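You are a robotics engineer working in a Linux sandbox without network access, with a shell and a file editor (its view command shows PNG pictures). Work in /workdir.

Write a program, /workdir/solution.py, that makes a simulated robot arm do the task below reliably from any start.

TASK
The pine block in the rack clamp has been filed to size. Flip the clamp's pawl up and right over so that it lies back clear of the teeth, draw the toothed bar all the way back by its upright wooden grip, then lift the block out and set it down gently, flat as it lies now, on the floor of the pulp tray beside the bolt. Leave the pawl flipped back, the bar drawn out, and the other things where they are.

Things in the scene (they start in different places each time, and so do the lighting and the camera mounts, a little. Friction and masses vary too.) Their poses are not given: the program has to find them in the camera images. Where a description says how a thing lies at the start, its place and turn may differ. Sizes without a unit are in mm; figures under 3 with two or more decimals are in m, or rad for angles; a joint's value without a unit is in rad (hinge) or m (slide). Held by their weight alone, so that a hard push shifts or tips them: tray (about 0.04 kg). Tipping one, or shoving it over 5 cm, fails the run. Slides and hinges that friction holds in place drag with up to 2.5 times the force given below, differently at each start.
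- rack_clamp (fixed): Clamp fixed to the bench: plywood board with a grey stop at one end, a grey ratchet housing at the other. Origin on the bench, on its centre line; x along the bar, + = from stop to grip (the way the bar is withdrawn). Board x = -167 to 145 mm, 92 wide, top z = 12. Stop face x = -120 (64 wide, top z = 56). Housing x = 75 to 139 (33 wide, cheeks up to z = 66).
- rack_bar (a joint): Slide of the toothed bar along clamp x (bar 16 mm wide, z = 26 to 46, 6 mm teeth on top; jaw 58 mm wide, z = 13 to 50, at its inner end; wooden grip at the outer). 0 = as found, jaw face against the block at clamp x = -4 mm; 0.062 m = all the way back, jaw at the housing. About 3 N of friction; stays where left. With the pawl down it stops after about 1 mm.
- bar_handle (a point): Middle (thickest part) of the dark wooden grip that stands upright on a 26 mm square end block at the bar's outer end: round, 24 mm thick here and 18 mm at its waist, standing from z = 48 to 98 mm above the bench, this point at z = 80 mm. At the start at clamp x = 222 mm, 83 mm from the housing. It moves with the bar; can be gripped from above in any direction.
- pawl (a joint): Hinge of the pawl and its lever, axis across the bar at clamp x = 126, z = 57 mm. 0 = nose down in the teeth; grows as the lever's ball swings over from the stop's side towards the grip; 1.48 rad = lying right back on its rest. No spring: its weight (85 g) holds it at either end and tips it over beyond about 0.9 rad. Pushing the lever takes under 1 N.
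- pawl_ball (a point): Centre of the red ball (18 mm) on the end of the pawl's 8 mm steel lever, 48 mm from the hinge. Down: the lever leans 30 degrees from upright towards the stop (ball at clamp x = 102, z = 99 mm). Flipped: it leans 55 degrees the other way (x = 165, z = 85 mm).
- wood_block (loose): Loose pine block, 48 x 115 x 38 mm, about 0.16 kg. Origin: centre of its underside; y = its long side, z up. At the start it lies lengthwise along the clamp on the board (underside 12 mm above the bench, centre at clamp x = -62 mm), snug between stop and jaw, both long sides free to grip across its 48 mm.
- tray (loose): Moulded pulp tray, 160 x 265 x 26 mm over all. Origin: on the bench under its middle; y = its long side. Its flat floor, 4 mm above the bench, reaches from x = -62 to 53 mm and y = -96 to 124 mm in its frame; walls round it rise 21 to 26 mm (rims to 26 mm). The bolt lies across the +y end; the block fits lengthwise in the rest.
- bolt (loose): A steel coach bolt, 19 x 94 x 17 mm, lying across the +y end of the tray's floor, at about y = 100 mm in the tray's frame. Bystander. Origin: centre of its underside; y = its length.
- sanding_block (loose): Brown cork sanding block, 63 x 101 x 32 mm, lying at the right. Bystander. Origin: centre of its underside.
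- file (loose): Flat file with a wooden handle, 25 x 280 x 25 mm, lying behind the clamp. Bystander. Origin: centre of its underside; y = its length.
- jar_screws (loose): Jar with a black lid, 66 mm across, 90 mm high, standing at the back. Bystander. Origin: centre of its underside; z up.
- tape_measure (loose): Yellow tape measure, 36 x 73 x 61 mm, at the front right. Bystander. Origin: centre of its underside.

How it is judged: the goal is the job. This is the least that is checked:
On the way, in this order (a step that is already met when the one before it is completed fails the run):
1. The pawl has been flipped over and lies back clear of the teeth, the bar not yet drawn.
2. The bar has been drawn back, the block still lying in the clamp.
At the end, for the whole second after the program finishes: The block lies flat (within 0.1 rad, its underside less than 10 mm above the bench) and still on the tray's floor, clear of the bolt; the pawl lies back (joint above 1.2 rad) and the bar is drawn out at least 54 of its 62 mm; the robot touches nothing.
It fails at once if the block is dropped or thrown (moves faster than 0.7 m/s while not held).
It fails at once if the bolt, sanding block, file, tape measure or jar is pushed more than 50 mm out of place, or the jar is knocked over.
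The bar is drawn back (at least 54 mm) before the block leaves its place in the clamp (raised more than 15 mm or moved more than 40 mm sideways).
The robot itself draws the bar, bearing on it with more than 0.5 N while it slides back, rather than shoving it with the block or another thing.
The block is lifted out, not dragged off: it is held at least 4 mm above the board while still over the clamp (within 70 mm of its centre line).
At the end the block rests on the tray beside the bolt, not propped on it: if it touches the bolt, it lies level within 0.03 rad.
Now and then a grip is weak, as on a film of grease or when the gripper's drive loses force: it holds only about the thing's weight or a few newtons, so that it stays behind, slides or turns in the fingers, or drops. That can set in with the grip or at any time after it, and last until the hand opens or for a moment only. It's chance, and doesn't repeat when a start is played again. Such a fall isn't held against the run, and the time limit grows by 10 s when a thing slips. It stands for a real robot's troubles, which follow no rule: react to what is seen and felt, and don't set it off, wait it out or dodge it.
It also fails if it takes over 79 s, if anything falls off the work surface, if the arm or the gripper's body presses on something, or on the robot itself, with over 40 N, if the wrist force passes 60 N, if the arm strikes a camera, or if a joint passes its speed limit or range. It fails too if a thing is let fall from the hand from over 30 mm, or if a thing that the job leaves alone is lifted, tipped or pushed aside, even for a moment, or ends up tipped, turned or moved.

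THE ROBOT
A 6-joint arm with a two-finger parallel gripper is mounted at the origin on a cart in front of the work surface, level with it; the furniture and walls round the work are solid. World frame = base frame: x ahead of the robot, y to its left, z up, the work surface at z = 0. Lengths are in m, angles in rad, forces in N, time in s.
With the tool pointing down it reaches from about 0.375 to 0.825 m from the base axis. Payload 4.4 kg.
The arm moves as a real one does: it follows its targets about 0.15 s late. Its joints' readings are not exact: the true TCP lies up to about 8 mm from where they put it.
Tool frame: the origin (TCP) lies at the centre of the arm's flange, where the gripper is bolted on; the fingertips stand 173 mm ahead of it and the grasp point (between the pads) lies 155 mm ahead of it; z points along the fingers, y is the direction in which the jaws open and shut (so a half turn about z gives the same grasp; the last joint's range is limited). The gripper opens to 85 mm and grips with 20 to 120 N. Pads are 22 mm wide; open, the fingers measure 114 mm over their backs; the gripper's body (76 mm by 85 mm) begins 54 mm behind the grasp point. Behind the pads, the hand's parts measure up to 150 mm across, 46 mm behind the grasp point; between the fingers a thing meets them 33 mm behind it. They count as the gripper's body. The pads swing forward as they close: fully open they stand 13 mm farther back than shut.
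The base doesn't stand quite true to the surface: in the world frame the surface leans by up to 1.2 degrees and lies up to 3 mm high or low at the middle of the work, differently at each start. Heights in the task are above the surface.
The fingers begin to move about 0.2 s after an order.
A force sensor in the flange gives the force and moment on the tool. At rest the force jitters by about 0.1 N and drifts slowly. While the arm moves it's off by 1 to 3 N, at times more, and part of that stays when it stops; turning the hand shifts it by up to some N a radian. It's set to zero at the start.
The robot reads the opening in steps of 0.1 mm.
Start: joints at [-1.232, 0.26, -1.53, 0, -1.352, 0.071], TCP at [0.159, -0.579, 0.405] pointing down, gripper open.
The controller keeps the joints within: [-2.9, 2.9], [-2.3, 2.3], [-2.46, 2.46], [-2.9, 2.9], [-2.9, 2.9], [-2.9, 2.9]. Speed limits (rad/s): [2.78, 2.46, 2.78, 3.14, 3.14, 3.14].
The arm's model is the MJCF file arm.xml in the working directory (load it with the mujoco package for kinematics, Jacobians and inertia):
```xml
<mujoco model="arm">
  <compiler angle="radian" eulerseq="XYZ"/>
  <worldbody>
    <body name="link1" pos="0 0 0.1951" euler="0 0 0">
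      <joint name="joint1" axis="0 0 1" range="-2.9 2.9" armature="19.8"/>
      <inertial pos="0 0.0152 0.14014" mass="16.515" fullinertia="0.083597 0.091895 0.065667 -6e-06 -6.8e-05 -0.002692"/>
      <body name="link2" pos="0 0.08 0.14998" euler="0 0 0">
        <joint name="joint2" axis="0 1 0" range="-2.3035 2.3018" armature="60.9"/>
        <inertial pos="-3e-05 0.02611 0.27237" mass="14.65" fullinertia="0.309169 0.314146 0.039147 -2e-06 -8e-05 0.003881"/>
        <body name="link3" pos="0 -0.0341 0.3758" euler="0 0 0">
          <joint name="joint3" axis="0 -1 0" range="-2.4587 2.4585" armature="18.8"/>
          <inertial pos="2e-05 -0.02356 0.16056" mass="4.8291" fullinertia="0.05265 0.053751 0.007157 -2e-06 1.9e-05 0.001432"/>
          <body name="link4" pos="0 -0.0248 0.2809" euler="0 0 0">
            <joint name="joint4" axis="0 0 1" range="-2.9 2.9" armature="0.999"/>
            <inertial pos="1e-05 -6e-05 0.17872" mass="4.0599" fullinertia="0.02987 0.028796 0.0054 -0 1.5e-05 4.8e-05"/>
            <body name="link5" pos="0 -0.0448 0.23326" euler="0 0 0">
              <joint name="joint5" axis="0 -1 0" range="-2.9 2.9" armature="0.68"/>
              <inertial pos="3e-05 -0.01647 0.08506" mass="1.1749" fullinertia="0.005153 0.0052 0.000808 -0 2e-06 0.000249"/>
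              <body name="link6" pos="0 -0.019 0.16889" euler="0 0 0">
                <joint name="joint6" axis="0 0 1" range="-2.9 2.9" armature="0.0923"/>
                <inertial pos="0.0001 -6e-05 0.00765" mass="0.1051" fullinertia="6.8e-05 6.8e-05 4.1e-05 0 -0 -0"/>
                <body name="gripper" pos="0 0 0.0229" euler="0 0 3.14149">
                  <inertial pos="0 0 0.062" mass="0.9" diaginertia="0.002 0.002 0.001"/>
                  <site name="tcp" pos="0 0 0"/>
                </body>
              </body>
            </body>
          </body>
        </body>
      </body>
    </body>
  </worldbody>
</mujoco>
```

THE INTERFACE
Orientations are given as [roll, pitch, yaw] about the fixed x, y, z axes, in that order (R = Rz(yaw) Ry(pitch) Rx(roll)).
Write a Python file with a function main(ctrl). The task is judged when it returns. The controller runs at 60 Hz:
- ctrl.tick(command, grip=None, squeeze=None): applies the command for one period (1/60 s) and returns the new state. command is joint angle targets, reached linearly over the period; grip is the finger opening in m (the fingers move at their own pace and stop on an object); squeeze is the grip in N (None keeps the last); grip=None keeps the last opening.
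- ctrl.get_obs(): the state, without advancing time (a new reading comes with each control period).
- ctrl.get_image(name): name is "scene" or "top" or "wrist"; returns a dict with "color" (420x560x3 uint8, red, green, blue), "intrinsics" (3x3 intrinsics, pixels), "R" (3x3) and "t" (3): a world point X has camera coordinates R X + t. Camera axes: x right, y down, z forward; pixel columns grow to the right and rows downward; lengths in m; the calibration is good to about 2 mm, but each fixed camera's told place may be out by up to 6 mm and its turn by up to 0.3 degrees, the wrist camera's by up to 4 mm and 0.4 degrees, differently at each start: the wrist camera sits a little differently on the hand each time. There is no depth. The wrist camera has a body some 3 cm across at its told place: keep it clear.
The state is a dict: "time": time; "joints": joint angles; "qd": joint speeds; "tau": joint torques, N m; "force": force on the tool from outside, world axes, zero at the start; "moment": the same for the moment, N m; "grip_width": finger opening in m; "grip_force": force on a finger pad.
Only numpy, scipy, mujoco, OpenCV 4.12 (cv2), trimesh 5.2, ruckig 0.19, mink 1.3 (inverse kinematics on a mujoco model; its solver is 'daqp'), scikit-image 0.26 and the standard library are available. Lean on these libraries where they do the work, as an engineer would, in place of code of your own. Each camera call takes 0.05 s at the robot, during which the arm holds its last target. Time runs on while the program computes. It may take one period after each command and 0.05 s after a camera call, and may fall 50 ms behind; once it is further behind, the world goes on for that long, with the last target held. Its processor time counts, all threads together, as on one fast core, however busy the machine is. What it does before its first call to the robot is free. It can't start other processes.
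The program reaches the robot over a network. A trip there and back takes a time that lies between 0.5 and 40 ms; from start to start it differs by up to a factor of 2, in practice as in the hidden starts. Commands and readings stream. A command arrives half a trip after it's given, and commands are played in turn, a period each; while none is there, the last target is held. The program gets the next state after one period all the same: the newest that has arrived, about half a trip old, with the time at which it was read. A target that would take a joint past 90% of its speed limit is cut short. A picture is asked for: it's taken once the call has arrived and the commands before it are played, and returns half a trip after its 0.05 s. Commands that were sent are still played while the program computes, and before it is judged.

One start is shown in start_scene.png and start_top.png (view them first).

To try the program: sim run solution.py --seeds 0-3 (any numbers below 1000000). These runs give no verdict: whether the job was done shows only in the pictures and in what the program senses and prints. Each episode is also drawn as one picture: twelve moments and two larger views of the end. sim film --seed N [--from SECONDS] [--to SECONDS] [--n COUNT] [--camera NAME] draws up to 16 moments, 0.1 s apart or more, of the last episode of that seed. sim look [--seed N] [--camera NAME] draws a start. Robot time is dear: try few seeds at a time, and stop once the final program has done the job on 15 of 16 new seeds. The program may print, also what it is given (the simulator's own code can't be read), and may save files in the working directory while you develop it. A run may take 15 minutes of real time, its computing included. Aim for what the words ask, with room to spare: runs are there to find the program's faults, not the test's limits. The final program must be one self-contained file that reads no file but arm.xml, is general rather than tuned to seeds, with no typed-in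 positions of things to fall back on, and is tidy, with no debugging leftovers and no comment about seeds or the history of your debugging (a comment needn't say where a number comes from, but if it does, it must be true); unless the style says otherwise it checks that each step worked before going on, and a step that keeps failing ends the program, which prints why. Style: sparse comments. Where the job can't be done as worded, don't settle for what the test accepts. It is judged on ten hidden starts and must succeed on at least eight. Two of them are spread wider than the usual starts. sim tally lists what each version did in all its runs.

```bash
cd /workdir; ls -la; cat arm.xml | head -5; sim --help; nproc
```

View /workdir/start_scene.png

View /workdir/start_top.png

```text
total 808
drwxr-xr-x  3 agent agent   4096 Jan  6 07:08 .
drwxr-xr-x 23 root  root    4096 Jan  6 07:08 ..
-rw-r--r--  1 agent agent   2069 Jan  1  1970 arm.xml
drwxr-xr-x  2 agent agent   4096 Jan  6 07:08 pics
-rw-r--r--  1 agent agent 418215 Jan  1  1970 start_scene.png
-rw-r--r--  1 agent agent 385882 Jan  1  1970 start_top.png
<mujoco model="arm">
  <compiler angle="radian" eulerseq="XYZ"/>
  <worldbody>
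    <body name="link1" pos="0 0 0.1951" euler="0 0 0">
      <joint name="joint1" axis="0 0 1" range="-2.9 2.9" armature="19.8"/>
usage: sim [-h] {run,look,film,tally} ...

positional arguments:
  {run,look,film,tally}

options:
  -h, --help            show this help message and exit
4
```

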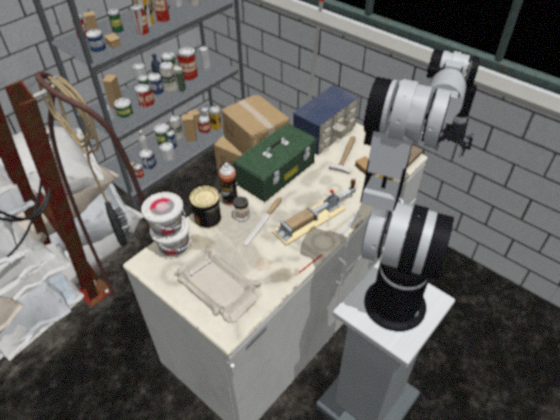

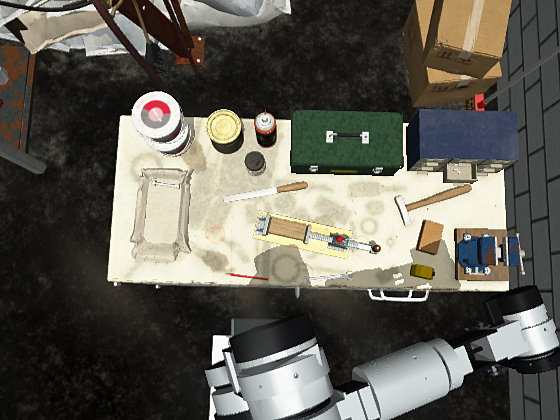

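```bash
cd /workdir; ls pics; for c in run look film tally; do sim $c -h; done; python -c "import sys;print(sys.version)"; pip list 2>/dev/null
```

```bash
cd /workdir; for s in 1 2 3 4 5 6; do sim look --seed $s --camera top; done; sim look --seed 1 --camera wrist; ls pics
```

```text
usage: sim run [-h] [--seeds SEEDS] [--film] program

positional arguments:
  program

options:
  -h, --help     show this help message and exit
  --seeds SEEDS
  --film
usage: sim look [-h] [--seed SEED] [--camera CAMERA]

options:
  -h, --help       show this help message and exit
  --seed SEED
  --camera CAMERA
usage: sim film [-h] [--seed SEED] [--from START] [--to STOP] [--n N]
                [--camera CAMERA]

options:
  -h, --help       show this help message and exit
  --seed SEED
  --from START
  --to STOP
  --n N
  --camera CAMERA
usage: sim tally [-h] [program]

positional arguments:
  program

options:
  -h, --help  show this help message and exit
3.13.15 (main, Aug  5 2026, 12:25:43) [GCC 15.3.0]
```

```text
picture: /workdir/pics/look_1.png
picture: /workdir/pics/look_2.png
picture: /workdir/pics/look_3.png
picture: /workdir/pics/look_4.png
picture: /workdir/pics/look_5.png
picture: /workdir/pics/look_6.png
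picture: /workdir/pics/look_7.png
look_1.png
look_2.png
look_3.png
look_4.png
look_5.png
look_6.png
look_7.png
```

```bash
cd /workdir; python -c "
import cv2,numpy as np
I=[cv2.imread(f'pics/look_{i}.png') for i in range(1,8)]
print([i.shape for i in I])
cv2.imwrite('m.png',np.vstack([np.hstack(I[:3]),np.hstack(I[3:6])]))"
```

View /workdir/m.png

View /workdir/pics/look_7.png

```text
[(420, 560, 3), (420, 560, 3), (420, 560, 3), (420, 560, 3), (420, 560, 3), (420, 560, 3), (420, 560, 3)]
```

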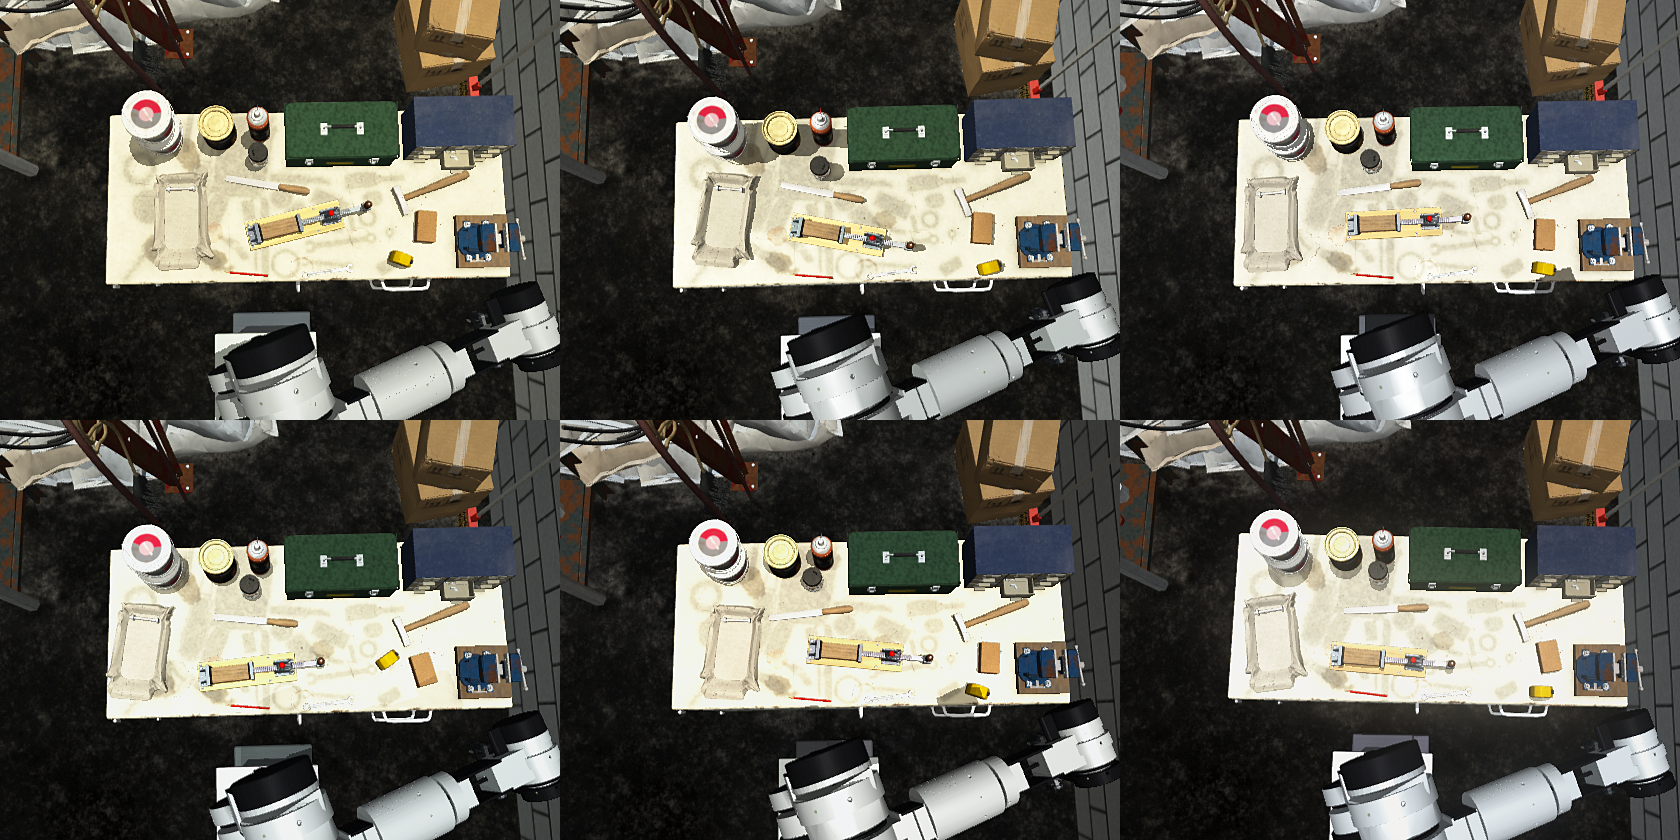

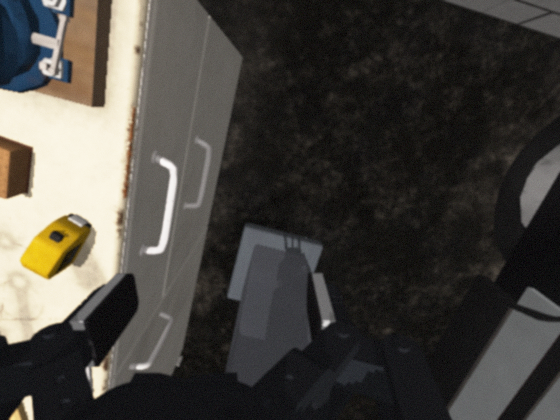

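```bash
cd /workdir; mkdir -p d; cat > p0.py <<'E'
import numpy as np, mujoco, pickle
np.set_printoptions(precision=4,suppress=True)
def main(ctrl):
    m=mujoco.MjModel.from_xml_path('arm.xml');d=mujoco.MjData(m)
    o=ctrl.get_obs();print(o)
    d.qpos[:]=o['joints'];mujoco.mj_kinematics(m,d)
    p=d.site_xpos[0];R=d.site_xmat[0].reshape(3,3);print(p,R)
    out={}
    for n in ['scene','top','wrist']:
        im=ctrl.get_image(n);out[n]=im
        c=-im['R'].T@im['t'];print(n,im.keys(),im['intrinsics'],c,im['R'])
    print(R.T@(c-p),R.T@im['R'].T)
    pickle.dump(out,open('d/p0.pkl','wb'))
E
sim run p0.py --seeds 1
```

```text
seed 1: ran (1.47 s)
  peaks (forces smoothed over 0.04 s; joint_speed as a share of its limit): {'wrist_N': 0.03, 'joint_speed': 0.0}
  printed:
    {'time': 0.0, 'joints': array([-1.2318,  0.2605, -1.5304,  0.0001, -1.3517,  0.0713]), 'qd': array([-0.0006,  0.0008, -0.0038, -0.0002,  0.0046,  0.0034]), 'tau': array([  0.8638, -72.6502,  35.929 ,  -1.2633,  -0.003 ,   0.018 ]), 'force': array([0., 0., 0.]), 'moment': array([0.0055, 0.0037, 0.0021]), 'grip_force': 0.0, 'grip_width': 0.085374}
    [ 0.1587 -0.5785  0.4041] [[ 0.2646 -0.9644 -0.0003]
     [-0.9644 -0.2646  0.001 ]
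     [-0.0011  0.     -1.    ]]
    scene dict_keys(['color', 'intrinsics', 'R', 't']) [[498.0291   0.     286.582 ]
     [  0.     498.0291 208.87  ]
     [  0.       0.       1.    ]] [-0.2846  0.9959  1.4924] [[-0.7703 -0.6376  0.0093]
     [-0.4679  0.5552 -0.6876]
     [ 0.4333 -0.534  -0.726 ]]
    top dict_keys(['color', 'intrinsics', 'R', 't']) [[514.3288   0.     286.4365]
     [  0.     514.3288 212.7127]
     [  0.       0.       1.    ]] [ 0.3357 -0.0559  1.6556] [[-0.0191 -0.9998  0.0039]
     [-0.9934  0.0185 -0.1133]
     [ 0.1132 -0.006  -0.9935]]
    wrist dict_keys(['color', 'intrinsics', 'R', 't']) [[298.089    0.     276.0611]
     [  0.     298.089  209.8088]
     [  0.       0.       1.    ]] [ 0.1561 -0.6654  0.3725] [[-0.9643 -0.2649 -0.0005]
     [-0.2504  0.911   0.3277]
     [-0.0864  0.3161 -0.9448]]
    [0.0832 0.0255 0.0315] [[ 0.0003 -0.9451 -0.3267]
     [ 1.      0.0004 -0.0003]
     [ 0.0005 -0.3267  0.9451]]
1 run
```

```bash
cd /workdir; python -c "
import cv2,numpy as np
I=[cv2.resize(cv2.imread(f'pics/look_{i}.png')[150:300,95:405],None,fx=3,fy=3,interpolation=cv2.INTER_CUBIC) for i in range(1,7)]
cv2.imwrite('m.png',np.vstack([np.hstack(I[:2]),np.hstack(I[2:4]),np.hstack(I[4:6])]))"
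```

View /workdir/m.png

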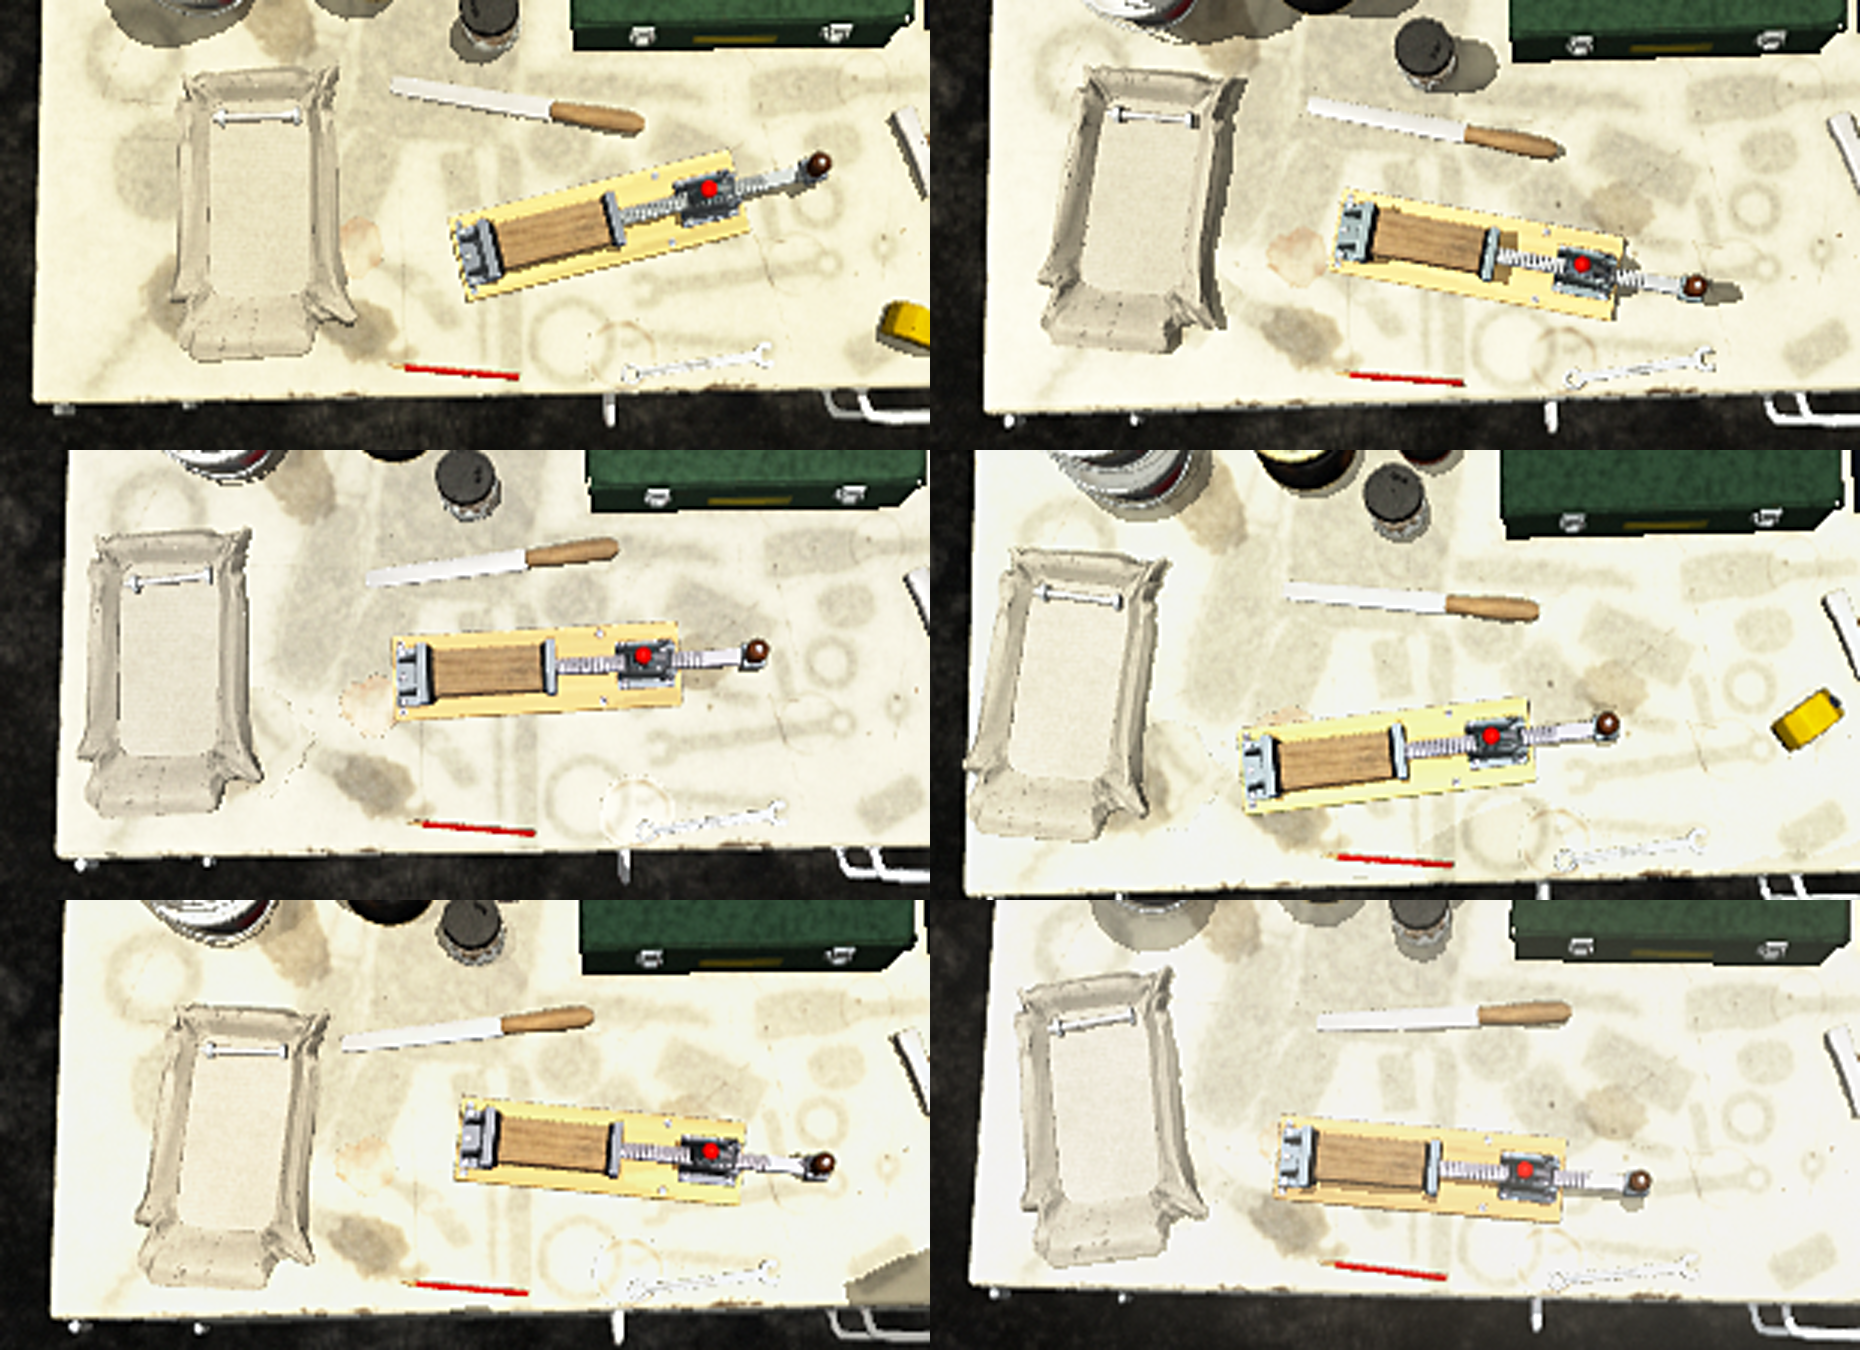

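```bash
cd /workdir; cat > base.py <<'E'
import cv2
import mink
import mujoco
import numpy as np
from ruckig import InputParameter, Ruckig, Trajectory
from scipy.spatial.transform import Rotation

cv2.setNumThreads(1)
DT = 1 / 60
TIP = 0.173

def rot_z(a):
    return Rotation.from_euler("z", a).as_matrix()

class Arm:
    def __init__(self, ctrl):
        self.model = mujoco.MjModel.from_xml_path("arm.xml")
        self.config = mink.Configuration(self.model)
        self.task = mink.FrameTask("tcp", "site", 1.0, 1.0)
        self.limits = [mink.ConfigurationLimit(self.model)]
        self.data = mujoco.MjData(self.model)
        self.ctrl = ctrl
        self.obs = ctrl.get_obs()
        self.config.update(self.obs["joints"])
        p, R = self.flange()
        self.pose = np.r_[p + TIP * R[:, 2], np.arctan2(R[1, 0], R[0, 0])]

    def flange(self):
        self.data.qpos[:] = self.obs["joints"]
        mujoco.mj_kinematics(self.model, self.data)
        return self.data.site_xpos[0].copy(), self.data.site_xmat[0].reshape(3, 3).copy()

    def step(self, pose, grip=None, squeeze=None):
        self.pose = np.array(pose, float)
        R = rot_z(pose[3]) @ np.diag([1.0, -1.0, -1.0])
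        self.task.set_target(mink.SE3.from_rotation_and_translation(mink.SO3.from_matrix(R), self.pose[:3] + [0, 0, TIP]))
        for _ in range(2):
            self.config.integrate_inplace(mink.solve_ik(self.config, [self.task], DT, "daqp", 1e-8, limits=self.limits), DT)
        self.obs = self.ctrl.tick(self.config.q, grip=grip, squeeze=squeeze)

    def wait(self, seconds, **kw):
        for _ in range(max(1, round(seconds / DT))):
            self.step(self.pose, **kw)

    def move(self, goal, speed=0.35, accel=1.0, log=None):
        start, delta = self.pose.copy(), np.asarray(goal) - self.pose
        length = max(np.linalg.norm(delta[:3]), abs(delta[3]) * 0.25, 1e-6)
        inp, traj = InputParameter(1), Trajectory(1)
        inp.target_position = [length]
        inp.max_velocity, inp.max_acceleration, inp.max_jerk = [speed], [accel], [accel * 8]
        Ruckig(1).calculate(inp, traj)
        for t in np.arange(DT, traj.duration + DT, DT):
            self.step(start + delta * traj.at_time(min(t, traj.duration))[0][0] / length)
            if log is not None: log.append((self.pose.copy(), self.obs))

def back(im, uv, z):
    c = -im["R"].T @ im["t"]
    d = im["R"].T @ np.linalg.solve(im["intrinsics"], np.r_[uv, 1.0])
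    return c + d * (z - c[2]) / d[2]

def proj(im, X):
    p = (np.asarray(X) @ im["R"].T + im["t"]) @ im["intrinsics"].T
    return p[..., :2] / p[..., 2:]

def coarse(im):
    c = im["color"].astype(float)
    red = ((c[..., 0] > 130) & (c[..., 1:].max(2) < 0.35 * c[..., 0])).astype(np.uint8)
    n, _, st, cen = cv2.connectedComponentsWithStats(red)
    best = []
    for i in range(1, n):
        if not 10 < st[i, 4] < 60: continue
        b = back(im, cen[i], 0.099)
        if not (0.3 < b[0] < 0.8 and abs(b[1]) < 0.5): continue
        for a in np.radians(np.arange(-180, 180, 1.0)):
            R = rot_z(a)
            P = np.array([[x, y, .012] for x in np.arange(-.11, .13, .02) for y in (-.04, .04)]) - [.102, 0, .099]
            uv = np.rint(proj(im, P @ R.T + b)).astype(int)
            s = c[uv[:, 1], uv[:, 0]]
            h = np.rint(proj(im, R @ [.12, 0, -.01] + b)).astype(int)
            best.append((np.mean(s[:, 1] - s[:, 2]) - c[h[1]-1:h[1]+2, h[0]-1:h[0]+2].mean() * .2, a, b))
    s, a, b = max(best, key=lambda x: x[0])
    return b - rot_z(a) @ [.102, 0, .099], a
E
cat base.py > p1.py; cat >> p1.py <<'E'

import pickle
np.set_printoptions(precision=4,suppress=True)
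def main(ctrl):
    arm=Arm(ctrl); out={}
    def snap(k,n='wrist'):
        arm.wait(0.5); im=ctrl.get_image(n); im['fl']=arm.flange(); im['w']=arm.obs['grip_width']; im['pose']=arm.pose.copy(); out[k]=im
        p,R=im['fl']; print(k,R.T@(-im['R'].T@im['t']-p),p+TIP*R[:,2]-arm.pose[:3],arm.obs['force'],im['w'])
    snap('top','top'); snap('scene','scene')
    o,a=coarse(out['top']); print(o,a); out['clamp']=(o,a)
    def P(x,y,z,da=0): return np.r_[o+rot_z(a)@[x,y,z],a+da]
    arm.move(P(.12,0,.24)); snap('a')
    arm.move(P(.18,0,.14)); snap('b')
    arm.move(P(.06,0,.14)); snap('c')
    arm.wait(1,grip=0.04); snap('c40')
    arm.wait(1,grip=0.0); snap('c0')
    arm.wait(.1,grip=0.085)
    arm.move(P(-.06,0,.12)); snap('d')
    arm.move(P(.06,0,.14,np.pi/2)); snap('e')
    arm.move(P(.06,0,.14,np.pi)); snap('f')
    arm.move([.52,.33,.17,0]); snap('t')
    snap('top2','top'); snap('scene2','scene')
    pickle.dump(out,open('d/p1_%d.pkl'%int(o[0]*1e4),'wb'))
E
sim run p1.py --seeds 1-2,6; ls d
```

```text
seed 1: ran (20.25 s)
  peaks (forces smoothed over 0.04 s; joint_speed as a share of its limit): {'wrist_N': 1.41, 'joint_speed': 0.62}
  printed:
    top [-0.4584 -0.309  -1.251 ] [-0. -0. -0.] [ 0.2283 -0.1135  0.2846] 0.085374
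    scene [-1.6349  0.0109 -1.0882] [ 0.0001 -0.0002  0.0009] [-0.0757  0.2319  0.0302] 0.085374
    [ 0.4869 -0.102  -0.    ] -1.3264502315156905
    a [0.0832 0.0255 0.0316] [-0.0002 -0.0004  0.001 ] [-0.3972  0.0984 -0.55  ] 0.085374
    b [0.0832 0.0255 0.0315] [0.0011 0.0003 0.0021] [-0.2634  0.082  -0.3522] 0.085374
    c [0.0831 0.0255 0.0316] [-0.     -0.0011 -0.0004] [-0.3767 -0.346  -0.1343] 0.085374
    c40 [0.0832 0.0255 0.0315] [0.0001 0.     0.0002] [ 0.126  -0.0319  0.0966] 0.039984
    c0 [0.0832 0.0255 0.0315] [0.0001 0.     0.0002] [0.2482 0.2506 0.4199] 0.0
    d [0.0832 0.0255 0.0316] [-0.0005  0.0002 -0.0005] [ 0.6062 -0.1385 -0.001 ] 0.084966
    e [0.0832 0.0255 0.0315] [-0.0001  0.0003 -0.001 ] [ 0.969   7.8635 -0.1002] 0.084966
    f [0.0832 0.0255 0.0315] [-0.0002  0.0001 -0.0007] [-6.4659  9.2738 -0.1598] 0.084966
    t [0.0832 0.0254 0.0315] [ 0.0008 -0.0004  0.0018] [2.3551 6.1605 0.2746] 0.084966
    top2 [-0.1849  0.3863 -1.3127] [-0.0001 -0.0001 -0.0003] [2.0056 6.3951 0.2212] 0.084966
    scene2 [-0.8053 -0.6655 -1.1495] [-0.0002 -0.0001 -0.0003] [2.1276 6.3324 0.28  ] 0.084966
seed 2: ran (20.06 s)
  peaks (forces smoothed over 0.04 s; joint_speed as a share of its limit): {'wrist_N': 1.54, 'joint_speed': 0.56}
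  printed:
    top [-0.4394 -0.255  -1.2749] [-0.  0. -0.] [-0.214   0.0424 -0.1708] 0.085374
    scene [-1.6106  0.0707 -1.0906] [-0.  0.  0.] [ 0.1405 -0.1062  0.1487] 0.085374
    [ 0.4719 -0.0393 -0.    ] -1.7976891295541595
    a [0.0832 0.0255 0.0315] [-0.0002 -0.0005  0.0002] [-0.6472 -1.3431 -0.2338] 0.085374
    b [0.0832 0.0255 0.0315] [0.0007 0.0005 0.0007] [-0.652  -0.684  -0.3634] 0.085374
    c [0.0832 0.0255 0.0316] [-0.0002 -0.0011  0.0009] [-0.8118 -0.8586  0.2555] 0.085374
    c40 [0.0832 0.0255 0.0315] [-0.0007  0.0001 -0.0007] [-0.7125 -0.8492  0.0432] 0.039984
    c0 [0.0832 0.0255 0.0315] [-0.0007  0.0001 -0.0007] [-0.8225 -0.987   0.1224] 0.0
    d [0.0832 0.0255 0.0315] [-0.0012 -0.0001 -0.0018] [-0.3983 -1.3001  0.2796] 0.084966
    e [0.0832 0.0255 0.0315] [0.0011 0.0002 0.0006] [0.1282 2.0885 0.2252] 0.084966
    f [0.0832 0.0255 0.0315] [-0.0003  0.0001 -0.0002] [-2.9752  2.3839  0.5611] 0.084966
    t [0.0832 0.0254 0.0314] [-0.0004 -0.0012 -0.0011] [-0.2946  2.1681 -0.4694] 0.084966
    top2 [-0.2307  0.4181 -1.3363] [0.     0.     0.0004] [-0.5359  2.0728 -0.3197] 0.084966
    scene2 [-0.8548 -0.6254 -1.1531] [0.0001 0.0001 0.0004] [-0.5745  1.7516 -0.2494] 0.084966
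seed 6: ran (20.08 s)
  peaks (forces smoothed over 0.04 s; joint_speed as a share of its limit): {'wrist_N': 1.45, 'joint_speed': 0.64}
  printed:
    top [-0.4365 -0.2832 -1.2808] [ 0.  0. -0.] [ 0.06   -0.1666  0.221 ] 0.085374
    scene [-1.6397  0.0118 -1.1147] [-0. -0.  0.] [-0.0124 -0.0451  0.2283] 0.085374
    [ 0.4445  0.0075 -0.    ] -1.5882496193148399
    a [0.0832 0.0255 0.0315] [-0.0002 -0.0005  0.0002] [ 0.5369 -0.8112 -0.1826] 0.085374
    b [0.0832 0.0255 0.0315] [0.0008 0.0005 0.001 ] [ 0.6723 -0.7714 -0.4256] 0.085374
    c [0.0832 0.0255 0.0315] [ 0.0006 -0.0011  0.0009] [ 1.1926 -0.843   0.091 ] 0.085374
    c40 [0.0832 0.0255 0.0315] [-0.0004  0.     -0.0004] [ 1.1796 -0.9223 -0.1388] 0.039984
    c0 [0.0832 0.0255 0.0315] [-0.0004  0.     -0.0004] [ 1.1045 -0.7489  0.2619] 0.0
    d [0.0832 0.0255 0.0315] [-0.0009 -0.0002 -0.001 ] [ 0.7695 -0.9856  0.3372] 0.084966
    e [0.0832 0.0255 0.0315] [ 0.0002  0.0003 -0.0004] [-5.6289 -1.3847 -0.3387] 0.084966
    f [0.0832 0.0255 0.0315] [0.0001 0.     0.0002] [-4.8996 -7.6968 -0.1349] 0.084966
    t [0.0832 0.0254 0.0315] [ 0.0007 -0.0004  0.0003] [-5.9498 -1.9549 -0.1627] 0.084966
    top2 [-0.2029  0.4135 -1.3423] [0.0003 0.0002 0.0003] [-5.4119 -2.1711 -0.211 ] 0.084966
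    scene2 [-0.8059 -0.6688 -1.1773] [0.0003 0.0002 0.0003] [-5.3297 -2.1101 -0.1553] 0.084966
seed 1 drawn, picture: /workdir/pics/film_4_1.png
seed 2 drawn, picture: /workdir/pics/film_4_2.png
seed 6 drawn, picture: /workdir/pics/film_4_6.png
3 run
p0.pkl
p1_4445.pkl
p1_4718.pkl
p1_4869.pkl
```

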